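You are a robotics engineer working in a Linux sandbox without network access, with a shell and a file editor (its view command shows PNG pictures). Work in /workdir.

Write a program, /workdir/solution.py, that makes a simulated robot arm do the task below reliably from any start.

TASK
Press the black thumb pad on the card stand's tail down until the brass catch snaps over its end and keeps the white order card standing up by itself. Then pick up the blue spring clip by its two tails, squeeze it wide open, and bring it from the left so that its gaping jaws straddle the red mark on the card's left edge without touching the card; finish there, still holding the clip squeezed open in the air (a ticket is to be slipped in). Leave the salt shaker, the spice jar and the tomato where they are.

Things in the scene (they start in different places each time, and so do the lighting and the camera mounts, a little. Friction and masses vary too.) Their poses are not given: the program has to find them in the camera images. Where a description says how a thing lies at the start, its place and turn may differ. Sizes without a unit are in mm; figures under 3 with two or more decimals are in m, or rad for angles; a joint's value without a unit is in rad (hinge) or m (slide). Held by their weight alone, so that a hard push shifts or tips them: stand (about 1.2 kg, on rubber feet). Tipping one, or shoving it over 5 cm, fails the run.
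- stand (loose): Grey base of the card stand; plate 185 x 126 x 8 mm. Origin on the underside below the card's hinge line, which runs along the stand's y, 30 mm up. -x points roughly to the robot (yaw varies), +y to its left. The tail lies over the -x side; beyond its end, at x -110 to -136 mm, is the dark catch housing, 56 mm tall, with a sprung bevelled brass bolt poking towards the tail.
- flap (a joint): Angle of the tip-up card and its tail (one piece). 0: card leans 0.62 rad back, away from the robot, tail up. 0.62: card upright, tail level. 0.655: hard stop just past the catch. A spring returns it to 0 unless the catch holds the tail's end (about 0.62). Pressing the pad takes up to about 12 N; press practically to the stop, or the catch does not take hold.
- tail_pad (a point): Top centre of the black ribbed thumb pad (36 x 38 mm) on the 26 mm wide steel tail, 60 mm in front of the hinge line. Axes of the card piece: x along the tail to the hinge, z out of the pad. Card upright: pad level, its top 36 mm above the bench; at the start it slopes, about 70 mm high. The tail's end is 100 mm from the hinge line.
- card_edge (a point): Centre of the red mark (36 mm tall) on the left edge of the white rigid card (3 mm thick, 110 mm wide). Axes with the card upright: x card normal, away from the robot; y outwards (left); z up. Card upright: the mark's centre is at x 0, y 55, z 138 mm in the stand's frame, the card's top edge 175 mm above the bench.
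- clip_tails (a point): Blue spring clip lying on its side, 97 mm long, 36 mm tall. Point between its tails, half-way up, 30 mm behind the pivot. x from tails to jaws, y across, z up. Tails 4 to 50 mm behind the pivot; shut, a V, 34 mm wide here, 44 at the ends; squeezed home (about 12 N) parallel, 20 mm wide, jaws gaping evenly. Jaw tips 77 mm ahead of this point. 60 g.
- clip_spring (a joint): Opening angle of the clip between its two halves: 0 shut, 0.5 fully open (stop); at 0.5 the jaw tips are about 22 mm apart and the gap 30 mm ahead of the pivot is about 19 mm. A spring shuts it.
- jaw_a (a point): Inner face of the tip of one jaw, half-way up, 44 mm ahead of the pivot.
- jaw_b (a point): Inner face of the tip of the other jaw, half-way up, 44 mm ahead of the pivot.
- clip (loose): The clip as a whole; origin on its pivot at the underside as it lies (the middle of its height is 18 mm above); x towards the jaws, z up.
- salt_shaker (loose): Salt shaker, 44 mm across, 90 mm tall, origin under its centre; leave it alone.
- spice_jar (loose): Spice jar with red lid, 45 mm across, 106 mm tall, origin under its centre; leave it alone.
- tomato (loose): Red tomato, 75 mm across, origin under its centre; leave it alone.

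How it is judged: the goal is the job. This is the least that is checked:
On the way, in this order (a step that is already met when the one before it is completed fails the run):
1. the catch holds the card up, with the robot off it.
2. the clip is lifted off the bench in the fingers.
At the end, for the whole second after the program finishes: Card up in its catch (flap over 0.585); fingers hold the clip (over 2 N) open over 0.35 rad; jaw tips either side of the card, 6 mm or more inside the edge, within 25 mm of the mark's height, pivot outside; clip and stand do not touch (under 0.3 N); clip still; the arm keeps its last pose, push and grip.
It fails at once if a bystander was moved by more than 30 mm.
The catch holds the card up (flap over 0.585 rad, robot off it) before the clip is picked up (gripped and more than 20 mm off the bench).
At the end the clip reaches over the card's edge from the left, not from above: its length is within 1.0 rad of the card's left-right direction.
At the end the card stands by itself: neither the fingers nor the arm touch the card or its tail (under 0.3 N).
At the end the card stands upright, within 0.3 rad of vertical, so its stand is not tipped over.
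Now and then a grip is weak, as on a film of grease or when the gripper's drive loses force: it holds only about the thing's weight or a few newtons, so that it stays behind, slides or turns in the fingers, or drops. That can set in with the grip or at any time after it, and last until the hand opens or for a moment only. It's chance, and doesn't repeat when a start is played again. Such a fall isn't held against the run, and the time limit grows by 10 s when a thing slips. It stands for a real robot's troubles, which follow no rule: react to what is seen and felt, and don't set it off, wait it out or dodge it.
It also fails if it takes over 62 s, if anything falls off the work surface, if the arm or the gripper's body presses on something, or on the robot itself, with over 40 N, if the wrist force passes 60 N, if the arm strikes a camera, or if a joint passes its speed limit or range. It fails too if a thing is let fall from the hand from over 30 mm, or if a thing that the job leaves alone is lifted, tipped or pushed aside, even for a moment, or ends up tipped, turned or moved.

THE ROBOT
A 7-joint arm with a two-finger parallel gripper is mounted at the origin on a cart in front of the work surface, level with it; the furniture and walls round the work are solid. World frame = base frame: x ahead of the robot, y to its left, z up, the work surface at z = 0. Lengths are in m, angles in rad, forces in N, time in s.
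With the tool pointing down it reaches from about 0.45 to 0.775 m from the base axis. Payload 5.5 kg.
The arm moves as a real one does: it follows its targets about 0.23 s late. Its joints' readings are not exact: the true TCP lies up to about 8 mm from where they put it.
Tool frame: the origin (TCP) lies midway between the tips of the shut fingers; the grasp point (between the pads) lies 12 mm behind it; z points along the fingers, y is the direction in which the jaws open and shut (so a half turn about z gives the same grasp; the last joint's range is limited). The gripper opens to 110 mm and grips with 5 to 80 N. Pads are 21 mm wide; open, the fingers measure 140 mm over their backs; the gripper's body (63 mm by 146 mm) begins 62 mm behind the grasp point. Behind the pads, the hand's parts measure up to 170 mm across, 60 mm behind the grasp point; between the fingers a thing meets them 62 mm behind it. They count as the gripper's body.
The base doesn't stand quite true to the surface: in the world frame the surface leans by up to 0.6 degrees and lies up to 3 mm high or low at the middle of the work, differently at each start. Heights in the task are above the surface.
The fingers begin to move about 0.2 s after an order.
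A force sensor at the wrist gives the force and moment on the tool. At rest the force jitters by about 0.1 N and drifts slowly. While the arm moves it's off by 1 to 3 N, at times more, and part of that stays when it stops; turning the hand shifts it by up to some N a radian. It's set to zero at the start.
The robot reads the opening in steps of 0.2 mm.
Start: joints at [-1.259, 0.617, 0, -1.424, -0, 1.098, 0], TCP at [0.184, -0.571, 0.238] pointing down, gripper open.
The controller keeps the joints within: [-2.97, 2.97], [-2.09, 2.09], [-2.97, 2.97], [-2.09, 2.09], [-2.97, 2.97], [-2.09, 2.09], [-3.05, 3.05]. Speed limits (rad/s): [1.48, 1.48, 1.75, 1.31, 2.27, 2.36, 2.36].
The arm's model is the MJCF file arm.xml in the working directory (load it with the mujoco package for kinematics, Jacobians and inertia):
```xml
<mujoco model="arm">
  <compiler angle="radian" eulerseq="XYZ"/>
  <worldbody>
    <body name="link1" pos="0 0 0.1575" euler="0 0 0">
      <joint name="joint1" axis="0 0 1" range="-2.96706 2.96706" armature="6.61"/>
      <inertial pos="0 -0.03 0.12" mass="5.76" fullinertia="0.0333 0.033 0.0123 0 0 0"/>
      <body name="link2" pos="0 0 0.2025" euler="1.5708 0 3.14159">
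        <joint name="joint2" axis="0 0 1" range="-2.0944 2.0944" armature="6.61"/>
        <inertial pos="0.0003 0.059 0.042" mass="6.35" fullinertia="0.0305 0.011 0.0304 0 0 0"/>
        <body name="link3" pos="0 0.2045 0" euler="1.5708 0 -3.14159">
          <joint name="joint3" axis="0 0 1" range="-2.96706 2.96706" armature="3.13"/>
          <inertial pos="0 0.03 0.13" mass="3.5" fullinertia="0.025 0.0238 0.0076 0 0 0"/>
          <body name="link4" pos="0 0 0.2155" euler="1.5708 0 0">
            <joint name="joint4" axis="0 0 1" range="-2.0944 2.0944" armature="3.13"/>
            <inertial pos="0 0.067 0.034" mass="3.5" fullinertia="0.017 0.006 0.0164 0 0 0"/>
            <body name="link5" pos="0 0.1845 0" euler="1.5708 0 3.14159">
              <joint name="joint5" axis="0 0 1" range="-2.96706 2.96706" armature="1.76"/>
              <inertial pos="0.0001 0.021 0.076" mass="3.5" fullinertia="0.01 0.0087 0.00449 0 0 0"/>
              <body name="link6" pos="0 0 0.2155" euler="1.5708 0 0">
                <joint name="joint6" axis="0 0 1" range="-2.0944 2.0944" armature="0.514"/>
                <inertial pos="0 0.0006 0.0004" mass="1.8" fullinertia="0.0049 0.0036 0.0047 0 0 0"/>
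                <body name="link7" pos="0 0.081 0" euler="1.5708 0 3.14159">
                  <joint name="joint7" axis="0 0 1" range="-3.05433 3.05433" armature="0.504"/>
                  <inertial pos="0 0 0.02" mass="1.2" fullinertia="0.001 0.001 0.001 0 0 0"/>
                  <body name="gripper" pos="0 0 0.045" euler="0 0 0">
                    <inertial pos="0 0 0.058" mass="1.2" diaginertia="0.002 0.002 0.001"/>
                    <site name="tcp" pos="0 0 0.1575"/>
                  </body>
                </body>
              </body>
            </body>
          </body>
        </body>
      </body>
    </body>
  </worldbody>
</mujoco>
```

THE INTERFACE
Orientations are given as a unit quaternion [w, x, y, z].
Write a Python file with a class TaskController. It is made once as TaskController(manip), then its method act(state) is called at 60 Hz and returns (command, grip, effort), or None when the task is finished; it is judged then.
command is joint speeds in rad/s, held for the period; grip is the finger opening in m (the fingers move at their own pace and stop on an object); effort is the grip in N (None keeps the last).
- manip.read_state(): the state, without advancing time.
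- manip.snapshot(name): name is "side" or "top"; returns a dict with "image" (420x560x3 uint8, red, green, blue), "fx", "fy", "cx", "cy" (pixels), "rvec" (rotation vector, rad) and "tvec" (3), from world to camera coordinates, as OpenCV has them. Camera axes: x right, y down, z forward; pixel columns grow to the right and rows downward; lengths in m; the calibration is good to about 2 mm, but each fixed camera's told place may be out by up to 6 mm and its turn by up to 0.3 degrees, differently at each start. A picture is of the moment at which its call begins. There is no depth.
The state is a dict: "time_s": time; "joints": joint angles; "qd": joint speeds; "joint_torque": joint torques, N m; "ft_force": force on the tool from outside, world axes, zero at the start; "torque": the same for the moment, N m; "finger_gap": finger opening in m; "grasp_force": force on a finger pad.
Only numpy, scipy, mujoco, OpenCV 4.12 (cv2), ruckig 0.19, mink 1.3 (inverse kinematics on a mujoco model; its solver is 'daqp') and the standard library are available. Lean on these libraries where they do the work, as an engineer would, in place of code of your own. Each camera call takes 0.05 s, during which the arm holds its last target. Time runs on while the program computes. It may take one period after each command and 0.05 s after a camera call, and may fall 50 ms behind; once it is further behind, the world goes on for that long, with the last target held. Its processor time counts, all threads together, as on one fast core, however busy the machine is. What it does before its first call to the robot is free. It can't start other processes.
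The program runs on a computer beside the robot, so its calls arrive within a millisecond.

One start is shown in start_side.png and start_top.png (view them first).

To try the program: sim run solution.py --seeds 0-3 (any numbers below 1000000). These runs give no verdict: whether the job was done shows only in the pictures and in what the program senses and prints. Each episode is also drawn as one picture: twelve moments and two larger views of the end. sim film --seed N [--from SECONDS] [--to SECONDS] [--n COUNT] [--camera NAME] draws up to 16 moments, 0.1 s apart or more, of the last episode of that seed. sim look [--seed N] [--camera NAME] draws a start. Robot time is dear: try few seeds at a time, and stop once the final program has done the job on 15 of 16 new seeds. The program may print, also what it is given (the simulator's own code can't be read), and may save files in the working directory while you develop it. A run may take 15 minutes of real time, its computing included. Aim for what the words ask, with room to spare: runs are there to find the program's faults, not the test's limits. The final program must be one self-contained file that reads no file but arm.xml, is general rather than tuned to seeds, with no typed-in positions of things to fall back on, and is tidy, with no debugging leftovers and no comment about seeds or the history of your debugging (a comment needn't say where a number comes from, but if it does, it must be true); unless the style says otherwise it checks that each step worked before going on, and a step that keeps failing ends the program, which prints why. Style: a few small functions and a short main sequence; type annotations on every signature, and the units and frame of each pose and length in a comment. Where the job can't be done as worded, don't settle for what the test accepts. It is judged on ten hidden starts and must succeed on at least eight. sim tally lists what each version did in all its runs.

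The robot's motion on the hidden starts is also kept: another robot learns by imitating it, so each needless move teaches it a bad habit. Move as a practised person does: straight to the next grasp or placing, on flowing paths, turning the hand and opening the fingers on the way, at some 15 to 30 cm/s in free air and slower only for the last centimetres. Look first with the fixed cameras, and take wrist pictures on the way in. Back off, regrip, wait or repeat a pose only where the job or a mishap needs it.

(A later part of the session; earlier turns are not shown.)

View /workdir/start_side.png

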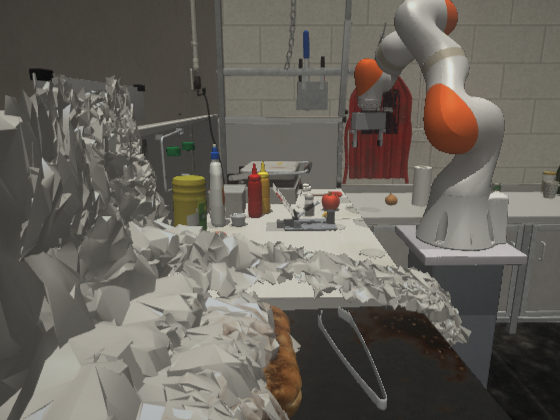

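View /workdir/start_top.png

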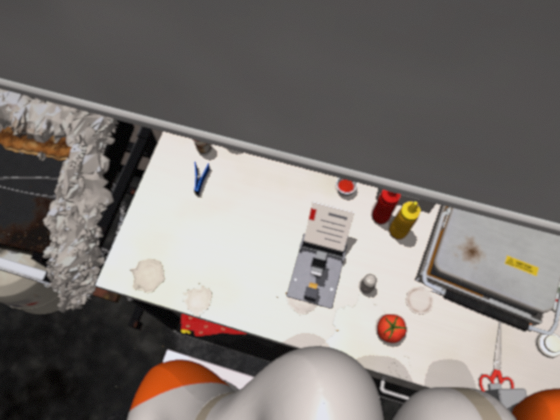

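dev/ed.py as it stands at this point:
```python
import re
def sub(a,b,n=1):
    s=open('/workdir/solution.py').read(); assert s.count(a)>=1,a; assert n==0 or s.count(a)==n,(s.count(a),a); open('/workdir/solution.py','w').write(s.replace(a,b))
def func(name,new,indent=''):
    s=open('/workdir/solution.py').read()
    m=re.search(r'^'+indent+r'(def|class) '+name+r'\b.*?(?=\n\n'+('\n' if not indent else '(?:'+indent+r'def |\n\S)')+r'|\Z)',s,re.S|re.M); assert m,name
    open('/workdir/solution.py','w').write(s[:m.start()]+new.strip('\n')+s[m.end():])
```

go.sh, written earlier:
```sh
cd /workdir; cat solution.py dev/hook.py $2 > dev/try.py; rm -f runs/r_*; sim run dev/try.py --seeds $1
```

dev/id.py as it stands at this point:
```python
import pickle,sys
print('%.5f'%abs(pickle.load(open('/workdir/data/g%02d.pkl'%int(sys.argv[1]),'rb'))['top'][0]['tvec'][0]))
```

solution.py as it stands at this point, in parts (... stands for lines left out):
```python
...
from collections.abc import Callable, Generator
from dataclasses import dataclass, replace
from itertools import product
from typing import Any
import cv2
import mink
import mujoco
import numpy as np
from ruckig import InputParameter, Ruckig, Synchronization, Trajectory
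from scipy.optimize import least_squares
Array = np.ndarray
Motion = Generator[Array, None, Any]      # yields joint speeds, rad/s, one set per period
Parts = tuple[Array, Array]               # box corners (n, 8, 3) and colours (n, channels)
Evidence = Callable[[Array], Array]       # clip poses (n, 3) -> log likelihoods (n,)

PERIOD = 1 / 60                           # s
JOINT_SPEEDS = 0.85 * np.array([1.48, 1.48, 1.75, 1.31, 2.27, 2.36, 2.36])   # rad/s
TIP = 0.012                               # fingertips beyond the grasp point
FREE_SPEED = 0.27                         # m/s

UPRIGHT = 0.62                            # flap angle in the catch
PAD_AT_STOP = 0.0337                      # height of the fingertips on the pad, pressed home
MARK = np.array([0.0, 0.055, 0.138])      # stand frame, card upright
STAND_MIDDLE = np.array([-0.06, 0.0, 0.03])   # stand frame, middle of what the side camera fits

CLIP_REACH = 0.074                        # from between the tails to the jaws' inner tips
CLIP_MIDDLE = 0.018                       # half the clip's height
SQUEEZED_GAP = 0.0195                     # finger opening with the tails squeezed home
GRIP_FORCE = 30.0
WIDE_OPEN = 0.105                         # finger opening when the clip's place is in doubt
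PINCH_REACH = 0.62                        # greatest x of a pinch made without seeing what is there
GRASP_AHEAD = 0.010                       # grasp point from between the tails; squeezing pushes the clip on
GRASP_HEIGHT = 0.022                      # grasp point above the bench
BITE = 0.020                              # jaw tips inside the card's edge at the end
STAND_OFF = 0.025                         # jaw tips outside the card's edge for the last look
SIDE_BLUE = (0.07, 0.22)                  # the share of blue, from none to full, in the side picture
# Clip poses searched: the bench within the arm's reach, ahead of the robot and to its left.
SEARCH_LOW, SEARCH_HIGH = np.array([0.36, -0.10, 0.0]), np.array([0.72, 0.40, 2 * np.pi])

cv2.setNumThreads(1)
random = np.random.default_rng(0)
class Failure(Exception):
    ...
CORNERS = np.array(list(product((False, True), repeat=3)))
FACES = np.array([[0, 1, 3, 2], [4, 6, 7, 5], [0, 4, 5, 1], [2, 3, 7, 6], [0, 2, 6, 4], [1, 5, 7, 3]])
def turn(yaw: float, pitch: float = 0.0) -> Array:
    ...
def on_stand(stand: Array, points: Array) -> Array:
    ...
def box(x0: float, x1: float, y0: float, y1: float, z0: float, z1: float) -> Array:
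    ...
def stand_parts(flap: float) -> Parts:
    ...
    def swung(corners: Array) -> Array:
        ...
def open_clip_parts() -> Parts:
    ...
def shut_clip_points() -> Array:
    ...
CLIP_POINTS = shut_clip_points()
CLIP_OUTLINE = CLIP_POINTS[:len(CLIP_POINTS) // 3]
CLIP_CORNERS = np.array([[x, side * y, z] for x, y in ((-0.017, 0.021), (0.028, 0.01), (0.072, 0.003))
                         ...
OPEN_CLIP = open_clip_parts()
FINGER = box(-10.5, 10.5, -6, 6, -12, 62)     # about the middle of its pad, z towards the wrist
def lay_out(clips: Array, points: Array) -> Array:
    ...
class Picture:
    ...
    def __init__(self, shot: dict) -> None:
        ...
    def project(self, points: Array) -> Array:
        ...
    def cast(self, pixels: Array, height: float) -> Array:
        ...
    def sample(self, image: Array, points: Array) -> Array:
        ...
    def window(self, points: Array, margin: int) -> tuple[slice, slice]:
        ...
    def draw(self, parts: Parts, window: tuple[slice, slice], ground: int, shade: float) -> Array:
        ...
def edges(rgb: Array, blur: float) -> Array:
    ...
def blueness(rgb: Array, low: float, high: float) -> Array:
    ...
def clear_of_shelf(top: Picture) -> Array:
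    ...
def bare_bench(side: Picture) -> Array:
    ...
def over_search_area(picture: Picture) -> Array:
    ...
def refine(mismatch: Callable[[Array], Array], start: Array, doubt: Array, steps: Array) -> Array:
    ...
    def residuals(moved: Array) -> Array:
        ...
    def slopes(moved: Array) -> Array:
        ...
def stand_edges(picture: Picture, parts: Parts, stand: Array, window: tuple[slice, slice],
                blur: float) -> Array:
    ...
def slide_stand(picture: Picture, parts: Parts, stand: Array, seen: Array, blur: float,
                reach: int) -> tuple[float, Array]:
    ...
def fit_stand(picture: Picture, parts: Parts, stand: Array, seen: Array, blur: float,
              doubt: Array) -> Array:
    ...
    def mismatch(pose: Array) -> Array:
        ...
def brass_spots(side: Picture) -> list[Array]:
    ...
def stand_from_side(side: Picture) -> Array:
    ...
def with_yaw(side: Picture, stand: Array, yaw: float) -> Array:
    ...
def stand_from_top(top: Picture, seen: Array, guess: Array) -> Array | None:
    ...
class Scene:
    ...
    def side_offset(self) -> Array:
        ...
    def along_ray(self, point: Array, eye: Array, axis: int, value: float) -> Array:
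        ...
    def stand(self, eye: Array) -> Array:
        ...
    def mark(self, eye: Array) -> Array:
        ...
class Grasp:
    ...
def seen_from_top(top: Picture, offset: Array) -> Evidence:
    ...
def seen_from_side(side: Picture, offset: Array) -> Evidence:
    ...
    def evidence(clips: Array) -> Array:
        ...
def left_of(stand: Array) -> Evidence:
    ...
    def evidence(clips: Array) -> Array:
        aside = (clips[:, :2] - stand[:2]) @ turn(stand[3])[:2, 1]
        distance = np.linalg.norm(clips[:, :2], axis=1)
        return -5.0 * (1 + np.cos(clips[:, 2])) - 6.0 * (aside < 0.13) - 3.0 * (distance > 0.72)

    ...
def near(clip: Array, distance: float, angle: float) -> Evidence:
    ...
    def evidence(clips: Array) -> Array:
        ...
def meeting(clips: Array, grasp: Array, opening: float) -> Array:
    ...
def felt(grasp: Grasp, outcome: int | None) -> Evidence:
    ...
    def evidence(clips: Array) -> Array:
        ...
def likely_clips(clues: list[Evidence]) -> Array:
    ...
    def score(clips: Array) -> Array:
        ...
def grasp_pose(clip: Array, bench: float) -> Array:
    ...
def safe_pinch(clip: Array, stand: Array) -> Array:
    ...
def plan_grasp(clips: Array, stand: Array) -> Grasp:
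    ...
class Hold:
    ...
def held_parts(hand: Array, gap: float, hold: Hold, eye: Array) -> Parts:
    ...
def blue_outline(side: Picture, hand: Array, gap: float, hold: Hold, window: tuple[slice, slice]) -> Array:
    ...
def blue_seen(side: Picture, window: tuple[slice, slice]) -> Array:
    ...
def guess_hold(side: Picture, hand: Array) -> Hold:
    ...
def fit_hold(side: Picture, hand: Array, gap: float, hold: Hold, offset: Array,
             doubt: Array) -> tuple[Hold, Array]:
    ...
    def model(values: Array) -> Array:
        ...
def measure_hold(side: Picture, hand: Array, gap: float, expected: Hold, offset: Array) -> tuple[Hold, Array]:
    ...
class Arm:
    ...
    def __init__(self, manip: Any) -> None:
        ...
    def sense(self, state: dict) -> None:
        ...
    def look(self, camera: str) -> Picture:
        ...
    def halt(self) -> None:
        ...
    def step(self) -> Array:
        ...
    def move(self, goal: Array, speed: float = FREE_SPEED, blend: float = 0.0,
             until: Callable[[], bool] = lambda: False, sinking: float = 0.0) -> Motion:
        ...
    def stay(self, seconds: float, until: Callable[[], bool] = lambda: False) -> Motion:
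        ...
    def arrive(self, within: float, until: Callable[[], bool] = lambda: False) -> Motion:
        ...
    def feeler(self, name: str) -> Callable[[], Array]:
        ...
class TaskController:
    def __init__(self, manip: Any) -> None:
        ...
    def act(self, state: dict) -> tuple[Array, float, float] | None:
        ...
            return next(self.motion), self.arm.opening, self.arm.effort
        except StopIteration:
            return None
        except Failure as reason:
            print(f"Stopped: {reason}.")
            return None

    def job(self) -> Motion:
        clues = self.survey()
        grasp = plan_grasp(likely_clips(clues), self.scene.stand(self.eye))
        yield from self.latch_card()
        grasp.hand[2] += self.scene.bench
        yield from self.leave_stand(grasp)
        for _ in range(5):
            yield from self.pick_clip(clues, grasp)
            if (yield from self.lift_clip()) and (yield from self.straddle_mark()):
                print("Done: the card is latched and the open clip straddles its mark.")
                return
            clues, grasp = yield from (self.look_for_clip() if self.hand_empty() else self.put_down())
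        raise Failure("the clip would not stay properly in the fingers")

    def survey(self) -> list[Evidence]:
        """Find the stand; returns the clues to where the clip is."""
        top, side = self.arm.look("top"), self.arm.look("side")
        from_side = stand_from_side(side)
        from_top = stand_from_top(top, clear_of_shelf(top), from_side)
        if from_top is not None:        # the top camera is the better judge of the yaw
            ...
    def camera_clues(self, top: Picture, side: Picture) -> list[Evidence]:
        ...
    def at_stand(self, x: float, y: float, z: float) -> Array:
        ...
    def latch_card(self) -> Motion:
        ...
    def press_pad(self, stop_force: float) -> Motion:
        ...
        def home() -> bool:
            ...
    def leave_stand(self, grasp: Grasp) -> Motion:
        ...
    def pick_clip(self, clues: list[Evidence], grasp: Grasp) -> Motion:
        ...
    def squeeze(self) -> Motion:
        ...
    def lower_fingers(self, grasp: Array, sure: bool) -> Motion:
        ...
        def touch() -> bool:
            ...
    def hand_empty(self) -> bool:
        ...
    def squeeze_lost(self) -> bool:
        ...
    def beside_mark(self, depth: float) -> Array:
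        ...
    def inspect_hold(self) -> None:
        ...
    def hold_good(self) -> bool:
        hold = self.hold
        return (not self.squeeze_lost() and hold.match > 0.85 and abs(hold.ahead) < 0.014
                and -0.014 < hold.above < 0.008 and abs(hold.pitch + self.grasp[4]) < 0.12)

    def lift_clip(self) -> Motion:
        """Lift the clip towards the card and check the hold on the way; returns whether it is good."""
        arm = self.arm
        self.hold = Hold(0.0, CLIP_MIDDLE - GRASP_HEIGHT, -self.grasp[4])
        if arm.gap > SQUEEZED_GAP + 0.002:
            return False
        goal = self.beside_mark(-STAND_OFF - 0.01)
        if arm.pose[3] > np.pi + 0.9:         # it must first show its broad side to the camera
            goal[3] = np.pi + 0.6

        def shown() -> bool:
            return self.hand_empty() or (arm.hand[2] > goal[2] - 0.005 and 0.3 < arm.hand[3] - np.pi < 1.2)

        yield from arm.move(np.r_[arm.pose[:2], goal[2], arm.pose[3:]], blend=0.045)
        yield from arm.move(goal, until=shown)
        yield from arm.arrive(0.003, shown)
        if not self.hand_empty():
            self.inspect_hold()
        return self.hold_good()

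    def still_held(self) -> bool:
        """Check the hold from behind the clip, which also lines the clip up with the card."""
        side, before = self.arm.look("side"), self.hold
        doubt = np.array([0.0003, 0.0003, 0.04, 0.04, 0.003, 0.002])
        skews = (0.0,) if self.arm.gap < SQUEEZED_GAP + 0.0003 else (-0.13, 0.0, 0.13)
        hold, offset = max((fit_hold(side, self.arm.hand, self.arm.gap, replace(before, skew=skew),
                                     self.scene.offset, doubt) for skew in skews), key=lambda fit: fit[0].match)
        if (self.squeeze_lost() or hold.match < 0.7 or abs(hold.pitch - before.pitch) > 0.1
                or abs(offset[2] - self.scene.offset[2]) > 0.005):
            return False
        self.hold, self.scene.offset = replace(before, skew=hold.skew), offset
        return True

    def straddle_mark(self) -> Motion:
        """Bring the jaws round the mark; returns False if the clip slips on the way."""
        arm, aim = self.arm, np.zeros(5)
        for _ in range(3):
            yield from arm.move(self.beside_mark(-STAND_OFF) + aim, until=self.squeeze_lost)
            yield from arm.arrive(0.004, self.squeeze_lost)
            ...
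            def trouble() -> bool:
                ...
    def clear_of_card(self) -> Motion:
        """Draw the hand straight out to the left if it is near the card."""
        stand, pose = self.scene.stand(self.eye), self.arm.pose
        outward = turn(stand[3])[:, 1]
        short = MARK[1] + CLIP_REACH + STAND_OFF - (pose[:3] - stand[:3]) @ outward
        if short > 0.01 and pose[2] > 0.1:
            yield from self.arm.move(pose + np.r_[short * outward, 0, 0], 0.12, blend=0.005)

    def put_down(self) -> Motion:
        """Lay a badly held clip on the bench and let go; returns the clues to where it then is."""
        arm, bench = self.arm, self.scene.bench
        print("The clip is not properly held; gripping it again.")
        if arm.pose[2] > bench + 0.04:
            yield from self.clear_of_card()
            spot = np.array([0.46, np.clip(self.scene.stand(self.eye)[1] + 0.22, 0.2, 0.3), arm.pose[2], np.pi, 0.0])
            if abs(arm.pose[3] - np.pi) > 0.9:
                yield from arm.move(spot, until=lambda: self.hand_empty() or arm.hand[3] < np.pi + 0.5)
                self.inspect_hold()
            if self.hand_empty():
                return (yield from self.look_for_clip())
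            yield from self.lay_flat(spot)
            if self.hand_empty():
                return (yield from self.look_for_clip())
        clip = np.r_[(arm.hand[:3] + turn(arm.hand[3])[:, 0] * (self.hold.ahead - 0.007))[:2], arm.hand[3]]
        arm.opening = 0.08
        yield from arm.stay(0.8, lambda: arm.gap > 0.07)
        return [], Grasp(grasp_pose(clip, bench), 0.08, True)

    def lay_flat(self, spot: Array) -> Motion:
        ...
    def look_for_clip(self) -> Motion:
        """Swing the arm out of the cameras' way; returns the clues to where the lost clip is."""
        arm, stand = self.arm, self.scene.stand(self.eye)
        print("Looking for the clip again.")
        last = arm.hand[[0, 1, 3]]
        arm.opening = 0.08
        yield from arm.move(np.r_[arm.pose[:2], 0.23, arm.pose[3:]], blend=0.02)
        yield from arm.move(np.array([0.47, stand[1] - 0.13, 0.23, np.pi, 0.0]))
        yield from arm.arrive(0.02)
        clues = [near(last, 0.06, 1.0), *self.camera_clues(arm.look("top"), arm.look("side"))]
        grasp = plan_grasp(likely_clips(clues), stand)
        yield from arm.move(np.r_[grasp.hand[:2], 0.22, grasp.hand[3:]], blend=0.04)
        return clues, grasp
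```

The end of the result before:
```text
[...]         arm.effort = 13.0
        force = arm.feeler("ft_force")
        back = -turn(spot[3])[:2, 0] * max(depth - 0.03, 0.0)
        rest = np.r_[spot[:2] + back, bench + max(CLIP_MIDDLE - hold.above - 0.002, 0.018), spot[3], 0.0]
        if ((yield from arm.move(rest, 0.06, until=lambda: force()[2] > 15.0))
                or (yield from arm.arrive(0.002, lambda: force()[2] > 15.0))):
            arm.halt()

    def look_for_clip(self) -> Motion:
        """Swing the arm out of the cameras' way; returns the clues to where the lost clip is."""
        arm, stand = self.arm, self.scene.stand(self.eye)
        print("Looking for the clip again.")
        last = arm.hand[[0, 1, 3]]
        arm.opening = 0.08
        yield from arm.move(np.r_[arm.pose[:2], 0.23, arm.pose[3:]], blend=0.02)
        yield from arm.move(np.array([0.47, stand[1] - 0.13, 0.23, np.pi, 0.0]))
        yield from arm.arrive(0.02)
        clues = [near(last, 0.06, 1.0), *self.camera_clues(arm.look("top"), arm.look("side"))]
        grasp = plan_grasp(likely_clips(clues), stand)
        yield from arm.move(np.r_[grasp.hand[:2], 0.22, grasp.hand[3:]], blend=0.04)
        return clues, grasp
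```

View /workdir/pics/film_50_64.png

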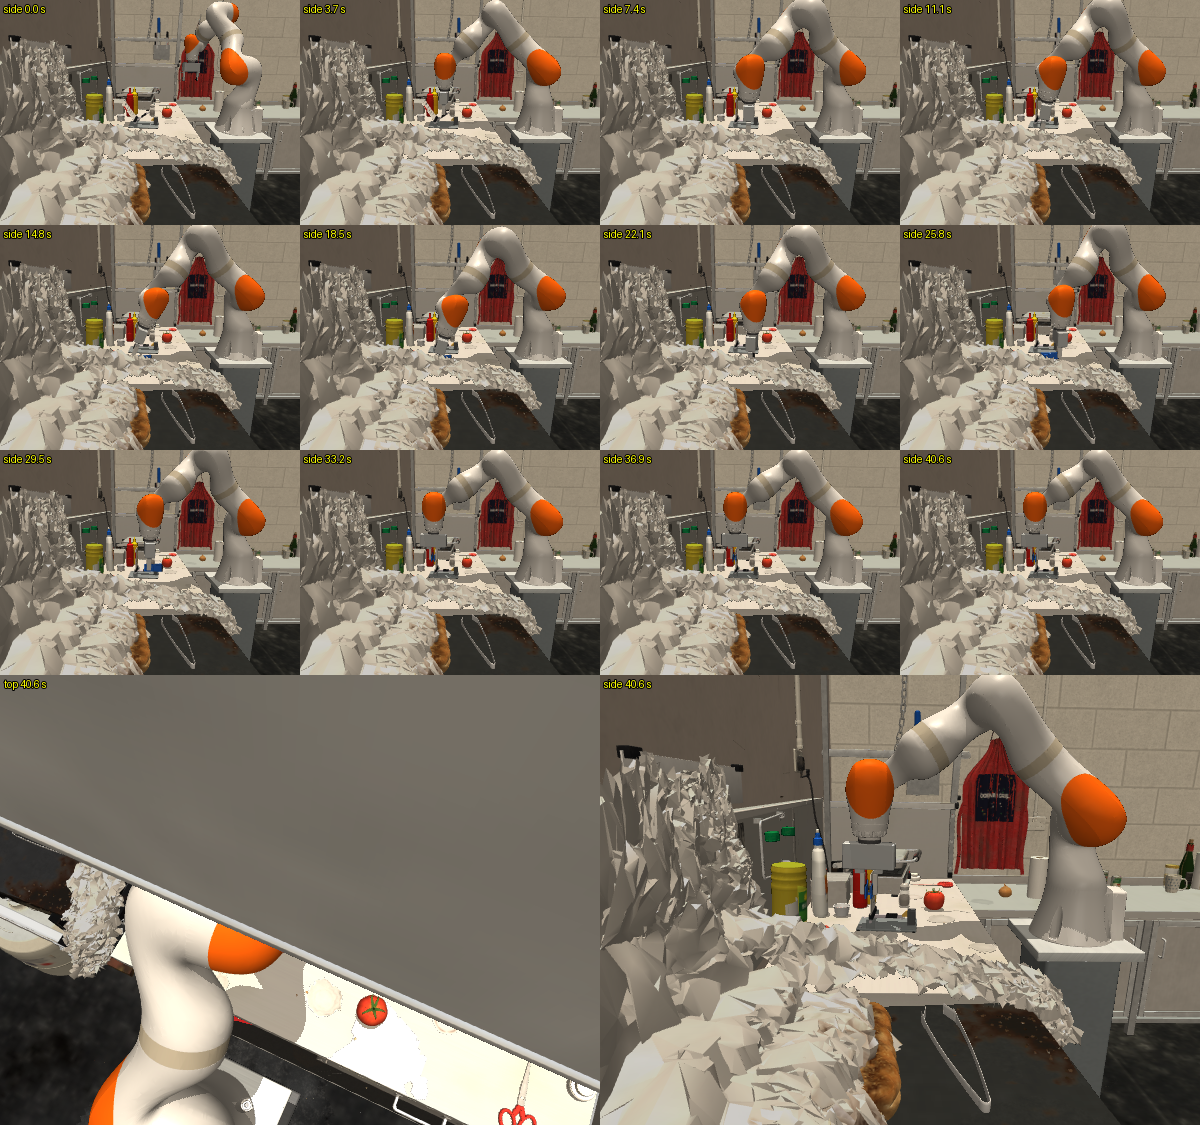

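```bash
cd /workdir/dev; export OMP_NUM_THREADS=1 OPENBLAS_NUM_THREADS=1; cat > e6.py <<'E'
from ed import *
func('job','''
    def job(self) -> Motion:
        clues = self.survey()
        grasp = plan_grasp(likely_clips(clues), self.scene.stand(self.eye))
        yield from self.latch_card()
        grasp.hand[2] += self.scene.bench
        yield from self.leave_stand(grasp)
        for _ in range(5):
            yield from self.pick_clip(clues, grasp)
            if (yield from self.lift_clip()) and (yield from self.present_clip()):
                print("Done: the card is latched and the open clip straddles its mark.")
                return
            clues, grasp = yield from self.put_down()
        raise Failure("the clip would not stay properly in the fingers")
''','    ')
sub('''        if arm.gap > SQUEEZED_GAP + 0.002:
            return False
''','''        if arm.state["grasp_force"] < 0.5 * GRIP_FORCE:
            return False
''')
sub("abs(hold.pitch + self.grasp[4]) < 0.12","abs(hold.pitch + self.grasp[4]) < 0.15")
sub('''        skews = (0.0,) if self.arm.gap < SQUEEZED_GAP + 0.0003 else (-0.13, 0.0, 0.13)
        hold, offset = max((fit_hold(side, self.arm.hand, self.arm.gap, replace(before, skew=skew),
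                                     self.scene.offset, doubt) for skew in skews), key=lambda fit: fit[0].match)
''','''        skews = (0.0,) if self.arm.gap < SQUEEZED_GAP + 0.0002 else (-0.1, 0.1)   # askew, it is wider
        fits = [fit_hold(side, self.arm.hand, self.arm.gap, replace(before, skew=skew), self.scene.offset, doubt)
                for skew in skews]
        hold, offset = max(fits, key=lambda fit: fit[0].match - fit[0].skew**2)
''')
func('straddle_mark','''
    def present_clip(self) -> Motion:
        """Bring the clip to the card; returns False if the hold goes bad on the way."""
        aim = np.zeros(5)
        for _ in range(4):
            push = yield from self.straddle_mark(aim)
            if push is not None:
                print("The clip touched the card; backing off.")
                across = turn(self.arm.pose[3])[:, 1]
                aim[:3] += 0.004 * across * (push @ across)
            elif self.at_mark() and self.still_held():
                return True
            elif not (yield from self.recheck_hold()):
                return False
        raise Failure("the clip cannot be brought round the card cleanly")

    def straddle_mark(self, aim: Array) -> Motion:
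        """Line the jaws up and slide them round the mark, with `aim` added to the hand poses.

        Stops short at a slip or a touch. Returns the direction of the card's push, if any.
        """
        arm = self.arm
        yield from arm.move(self.beside_mark(-STAND_OFF) + aim, until=self.squeeze_lost)
        if (yield from arm.arrive(0.004, self.squeeze_lost)) or not self.still_held():
            return None
        torque = arm.feeler("torque")

        def trouble() -> bool:
            return self.squeeze_lost() or np.linalg.norm(torque()[:2]) > 0.2

        yield from arm.move(self.beside_mark(-0.012) + aim, 0.06, blend=0.003)
        if not ((yield from arm.move(self.beside_mark(BITE) + aim, 0.055, until=trouble))
                or (yield from arm.arrive(0.0005, trouble))):
            return None
        arm.halt()
        push = np.cross(torque(), [0.0, 0.0, -1.0])
        return None if self.squeeze_lost() else push / np.linalg.norm(push)

    def depth(self) -> float:
        """How far the jaw tips are inside the card's edge."""
        return (self.beside_mark(0.0)[:3] - self.arm.hand[:3]) @ turn(self.scene.stand(self.eye)[3])[:, 1]

    def at_mark(self) -> bool:
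        return self.depth() > BITE - 0.003 and not self.squeeze_lost()

    def recheck_hold(self) -> Motion:
        """After a slip, leave the card and show the clip's broad side; returns whether the hold is good."""
        arm = self.arm
        if arm.gap > SQUEEZED_GAP + 0.002 and self.depth() > 0.012:
            print("The clip has shut on the card; taking a fresh grip there.")
            arm.opening = 0.06
            yield from arm.stay(0.8, lambda: arm.gap > 0.055)
            yield from self.squeeze()
        if self.depth() > -0.015 and not self.hand_empty():
            yield from arm.move(self.beside_mark(-STAND_OFF), 0.12, blend=0.008, until=self.hand_empty)
        yield from arm.move(self.rest_pose(arm.pose[2]), until=lambda: self.hand_empty() or arm.hand[3] < np.pi + 0.6)
        if not self.hand_empty():
            self.inspect_hold()
        return self.hold_good()

    def rest_pose(self, height: float) -> Array:
        """Hand pose over the near bench to the left of the stand, where the top camera sees most."""
        return np.array([NEAR_REACH, np.clip(self.scene.stand(self.eye)[1] + 0.22, 0.2, 0.3), height, np.pi, 0.0])
''','    ')
s=open('/workdir/solution.py').read()
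s=re.sub(r'    def clear_of_card\(.*?\n\n(?=    def put_down)','',s,flags=re.S); open('/workdir/solution.py','w').write(s)
func('put_down','''
    def put_down(self) -> Motion:
        """Let go of a badly held clip on the bench; returns the clues to its place and the next grasp."""
        arm, bench = self.arm, self.scene.bench
        print("The clip is not properly held; gripping it again.")
        if arm.pose[2] > bench + 0.04 and not self.hand_empty():
            yield from self.lay_flat()
        place_known = not self.hand_empty() and self.hold.match > 0.8
        arm.opening = 0.08
        if not self.hand_empty():
            yield from arm.stay(0.8, lambda: arm.gap > 0.07)
        if not place_known:
            return (yield from self.look_for_clip())
        tails = arm.hand[:2] + (self.hold.ahead - SQUEEZE_SHIFT) * turn(arm.hand[3])[:2, 0]
        return [], Grasp(grasp_pose(np.r_[tails, arm.hand[3]], bench), 0.08, True)
''','    ')
func('lay_flat','''
    def lay_flat(self) -> Motion:
        """Lower the clip onto the bench, which turns a drooping clip level in the eased fingers."""
        arm, hold, bench = self.arm, self.hold, self.scene.bench
        lean = np.clip(-hold.pitch, -0.6, 0.0)
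        corners = (OPEN_CLIP[0] + [hold.ahead, 0.0, hold.above]) @ turn(0.0, lean + hold.pitch).T
        drop = -corners[..., 2].min()
        if (yield from arm.move(self.rest_pose(bench + drop + 0.012) + [0, 0, 0, 0, lean],
                                until=self.hand_empty, sinking=0.04)):
            return
        arm.effort, force = 13.0, arm.feeler("ft_force")
        level = self.rest_pose(bench + max(CLIP_MIDDLE - hold.above - 0.001, 0.018))
        level[0] += max(drop - 0.03, 0.0)         # backing away lets the jaws stay where they land

        def resting() -> bool:
            return force()[2] > 15.0

        if (yield from arm.move(level, 0.05, until=resting)) or (yield from arm.arrive(0.002, resting)):
            arm.halt()
''','    ')
sub("np.array([0.47, stand[1] - 0.13,","np.array([NEAR_REACH, stand[1] - 0.13,")
sub("FREE_SPEED = 0.27 ","NEAR_REACH = 0.47                         # least x at which the hand works comfortably\nFREE_SPEED = 0.27 ")
sub("GRASP_AHEAD = 0.010                       # grasp point from between the tails; squeezing pushes the clip on","SQUEEZE_SHIFT = 0.007                     # how far squeezing the V pushes the clip forward\nGRASP_AHEAD = SQUEEZE_SHIFT + 0.003       # grasp point ahead of the point between the tails")
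sub("BITE = 0.020","BITE = 0.022")
sub("- 6.0 * (aside < 0.13) - 3.0 * (distance > 0.72)","- 6.0 * (aside < 0.13) - 3.0 * ((distance > 0.72) | (clips[:, 1] < 0.14))")
E
python e6.py; cat > fault.py <<'E'

import glob as _g
_F=dict(started=None,done=False,plan=None)
def FAULT(self,state,r):
    if _F['plan'] is None:
        key=_LOG['pics'][0][4]['tvec'][0]
        _F['plan']=next(v for s,v in TABLE.items() if abs(_KEYS[s]-key)<1e-6)
    kind,delay=_F['plan']; t=state['time_s']
    if _F['started'] is None and state['grasp_force']>25 and 0.01<state['finger_gap']<.024 and hasattr(self,'grasp'): _F['started']=t
    if _F['started'] is None or _F['done']: return r
    if delay=='in':
        if not hasattr(self,'hold') or self.scene.offset is None or self.depth()<.017: return r
        delay=t-_F['started']; _F['plan']=(kind,delay)
    u=t-_F['started']-delay
    if u<0: return r
    if not _F.get('said'): _F['said']=1; print('%.2f FAULT'%t,kind)
    if kind=='drop':
        if u>.2: _F['done']=True
        return r[0],.05,r[2]
    if r[1]>.05 or (kind=='blip' and u>.3): _F['done']=True; return r
    return r[0],r[1],5.0
E
cat > mk.py <<'E'
import pickle,sys
T=eval(sys.argv[1]); K={s:float(pickle.load(open('/workdir/data/g%02d.pkl'%s,'rb'))['top'][0]['tvec'][0]) for s in T}
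open('/workdir/dev/f.py','w').write(open('/workdir/dev/fault.py').read()+f'TABLE={T}\n_KEYS={K}\n')
E
python mk.py "{5:('drop',1.2),8:('weak',1.3),11:('weak','in'),7:('drop',2.4)}"; sh go.sh 5,8,11,7 dev/f.py | grep -v "^ *fit"
```

```text
seed 5: stopped at 62.00 s: out of time (62.0 s, 2.44 s of it while the program computed)
  peaks (forces smoothed over 0.04 s; joint_speed as a share of its limit): {'wrist_N': 49.91, 'joint_speed': 0.79}
  printed:
    0.05 survey  [ 0.5528 -0.1159 -0.0002 -0.1257] [ 0.5479 -0.1314 -0.0003 -0.1262]
      plan [0.4249 0.1709 0.022  2.4747 0.    ] 0.08 True [0.0006 0.0006 0.016 ]
    10.01 FAULT drop
    10.41 inspect_hold  gap 49.0 a 9.9 h -62.5 p 0.078 s 0.001 m 0.98 off None stand [ 0.5499 -0.1298 -0.0016 -0.1262]
    The clip is not properly held; gripping it again.
    Looking for the clip again.
      plan [0.529  0.057  0.0204 2.985  0.    ] 0.08 True [0.0027 0.0014 0.1373]
    18.27 inspect_hold  gap 35.7 a -5.9 h 6.6 p 0.250 s 0.001 m 0.66 off None stand [ 0.5499 -0.1298 -0.0016 -0.1262]
    The clip is not properly held; gripping it again.
    Looking for the clip again.
      plan [0.4922 0.1932 0.0204 2.9205 0.    ] 0.08 True [0.0032 0.0036 0.0654]
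    29.38 inspect_hold  gap 31.4 a 9.4 h 11.1 p 0.305 s 0.002 m 0.63 off None stand [ 0.5499 -0.1298 -0.0016 -0.1262]
    The clip is not properly held; gripping it again.
    Looking for the clip again.
      plan [0.4807 0.2125 0.0204 3.0195 0.    ] 0.08 True [0.0039 0.0044 0.1181]
    The clip was not between the fingers; searching on.
    Looking for the clip again.
      plan [0.4741 0.2254 0.0204 3.237  0.    ] 0.08 True [0.0069 0.0056 0.2703]
    48.02 inspect_hold  gap 28.1 a 12.1 h 4.8 p 0.384 s 0.002 m 0.65 off None stand [ 0.5499 -0.1298 -0.0016 -0.1262]
    The clip is not properly held; gripping it again.
    Looking for the clip again.
      plan [0.446  0.2096 0.0204 0.8772 0.    ] 0.105 False [0.0253 0.0098 1.2513]
seed 8: ran (18.47 s, 0.42 s of it while the program computed)
  peaks (forces smoothed over 0.04 s; joint_speed as a share of its limit): {'wrist_N': 27.36, 'joint_speed': 0.68}
  printed:
    0.05 survey  [ 0.6284 -0.0182 -0.0004  0.1328] [ 0.6308  0.0028 -0.0001  0.1335]
      plan [0.49   0.224  0.022  2.9919 0.    ] 0.08 True [0.0015 0.0006 0.0192]
    9.79 inspect_hold  gap 19.5 a -3.8 h -1.2 p 0.032 s 0.001 m 0.97 off [-0.2287  0.      5.6757] stand [ 0.6288  0.0018 -0.      0.1335]
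    9.86 FAULT weak
    9.88 inspect_hold  gap 27.4 a -4.7 h -1.7 p 0.029 s 0.003 m 0.97 off [-0.2287  0.      5.6757] stand [ 0.6288  0.0018 -0.      0.1335]
    The clip is not properly held; gripping it again.
    14.47 inspect_hold  gap 19.5 a -4.2 h -0.6 p 0.018 s 0.001 m 0.97 off [-0.1546  0.      5.1485] stand [ 0.6287  0.0008 -0.      0.1335]
    15.62 still_held True gap 19.5 a -4.2 h -0.6 p 0.018 s -0.068 m 0.97 off [-1.4983  0.      6.7151] stand [ 0.6301  0.0038 -0.      0.1335]
    17.02 still_held True gap 19.5 a -4.2 h -0.6 p 0.018 s -0.099 m 0.97 off [-2.4702  0.      7.1683] stand [ 0.631   0.0047 -0.      0.1335]
    Done: the card is latched and the open clip straddles its mark.
    bench -0.0000
seed 11: ran (19.03 s, 0.35 s of it while the program computed)
  peaks (forces smoothed over 0.04 s; joint_speed as a share of its limit): {'wrist_N': 28.97, 'joint_speed': 0.79}
  printed:
    0.05 survey  [ 0.5501 -0.1481  0.0006 -0.234 ] [ 0.5284 -0.1574 -0.0001 -0.2342]
      plan [0.516  0.233  0.022  2.8414 0.    ] 0.08 True [0.0012 0.0007 0.0256]
    9.92 inspect_hold  gap 19.5 a -3.2 h -5.0 p 0.029 s 0.001 m 0.99 off [9.6883 0.     2.8496] stand [ 0.5403 -0.1514 -0.002  -0.2342]
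    10.82 still_held True gap 19.5 a -3.2 h -5.0 p 0.029 s -0.001 m 0.99 off [8.7737 0.     3.5234] stand [ 0.5413 -0.1499 -0.002  -0.2342]
    11.93 FAULT weak
    The clip has shut on the card; taking a fresh grip there.
    14.33 inspect_hold  gap 19.5 a -3.9 h -5.5 p 0.015 s -0.001 m 0.98 off [11.4757  0.      3.4318] stand [ 0.5385 -0.1501 -0.002  -0.2342]
    16.15 still_held True gap 19.5 a -3.9 h -5.5 p 0.015 s -0.007 m 0.98 off [8.4316 0.     3.0849] stand [ 0.5416 -0.1509 -0.002  -0.2342]
    17.58 still_held True gap 19.5 a -3.9 h -5.5 p 0.015 s 0.005 m 0.98 off [8.0725 0.     3.7774] stand [ 0.542  -0.1494 -0.002  -0.2342]
    Done: the card is latched and the open clip straddles its mark.
    bench -0.0020
seed 7: ran (36.98 s, 0.7 s of it while the program computed)
  peaks (forces smoothed over 0.04 s; joint_speed as a share of its limit): {'wrist_N': 31.47, 'joint_speed': 0.74}
  printed:
    0.05 survey  [ 0.504  -0.0648  0.0007 -0.1349] [ 0.5029 -0.0687 -0.0001 -0.1345]
      plan [0.516  0.3092 0.022  3.3973 0.    ] 0.08 True [0.0023 0.0025 0.0531]
    9.66 inspect_hold  gap 19.5 a -0.6 h 1.0 p 0.029 s -0.002 m 0.98 off [3.314  0.     0.1269] stand [ 0.5007 -0.0656  0.0009 -0.1345]
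    10.62 still_held True gap 19.5 a -0.6 h 1.0 p 0.029 s 0.016 m 0.98 off [2.5283 0.     1.0109] stand [ 0.5016 -0.0638  0.0009 -0.1345]
    11.04 FAULT drop
    The clip is not properly held; gripping it again.
    Looking for the clip again.
      plan [0.5261 0.0727 0.0229 2.2756 0.    ] 0.105 True [0.0076 0.0123 0.6587]
    19.42 inspect_hold  gap 17.1 a -4.6 h -0.2 p 0.065 s 0.001 m 0.97 off [2.5283 0.     1.0109] stand [ 0.5016 -0.0638  0.0009 -0.1345]
    The clip is not properly held; gripping it again.
    23.98 inspect_hold  gap 16.7 a -2.3 h 1.1 p 0.067 s 0.001 m 0.97 off [2.5283 0.     1.0109] stand [ 0.5016 -0.0638  0.0009 -0.1345]
    The clip is not properly held; gripping it again.
    28.58 inspect_hold  gap 16.9 a -3.0 h 1.3 p 0.073 s 0.001 m 0.96 off [2.5283 0.     1.0109] stand [ 0.5016 -0.0638  0.0009 -0.1345]
    The clip is not properly held; gripping it again.
    33.20 inspect_hold  gap 16.7 a -2.7 h 1.4 p 0.076 s 0.001 m 0.96 off [2.5283 0.     1.0109] stand [ 0.5016 -0.0638  0.0009 -0.1345]
    The clip is not properly held; gripping it again.
    Stopped: the clip would not stay properly in the fingers.
    bench 0.0009
seed 5 drawn, picture: /workdir/pics/film_54_5.png
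seed 7 drawn, picture: /workdir/pics/film_54_7.png
seed 8 drawn, picture: /workdir/pics/film_54_8.png
seed 11 drawn, picture: /workdir/pics/film_54_11.png
4 run
```

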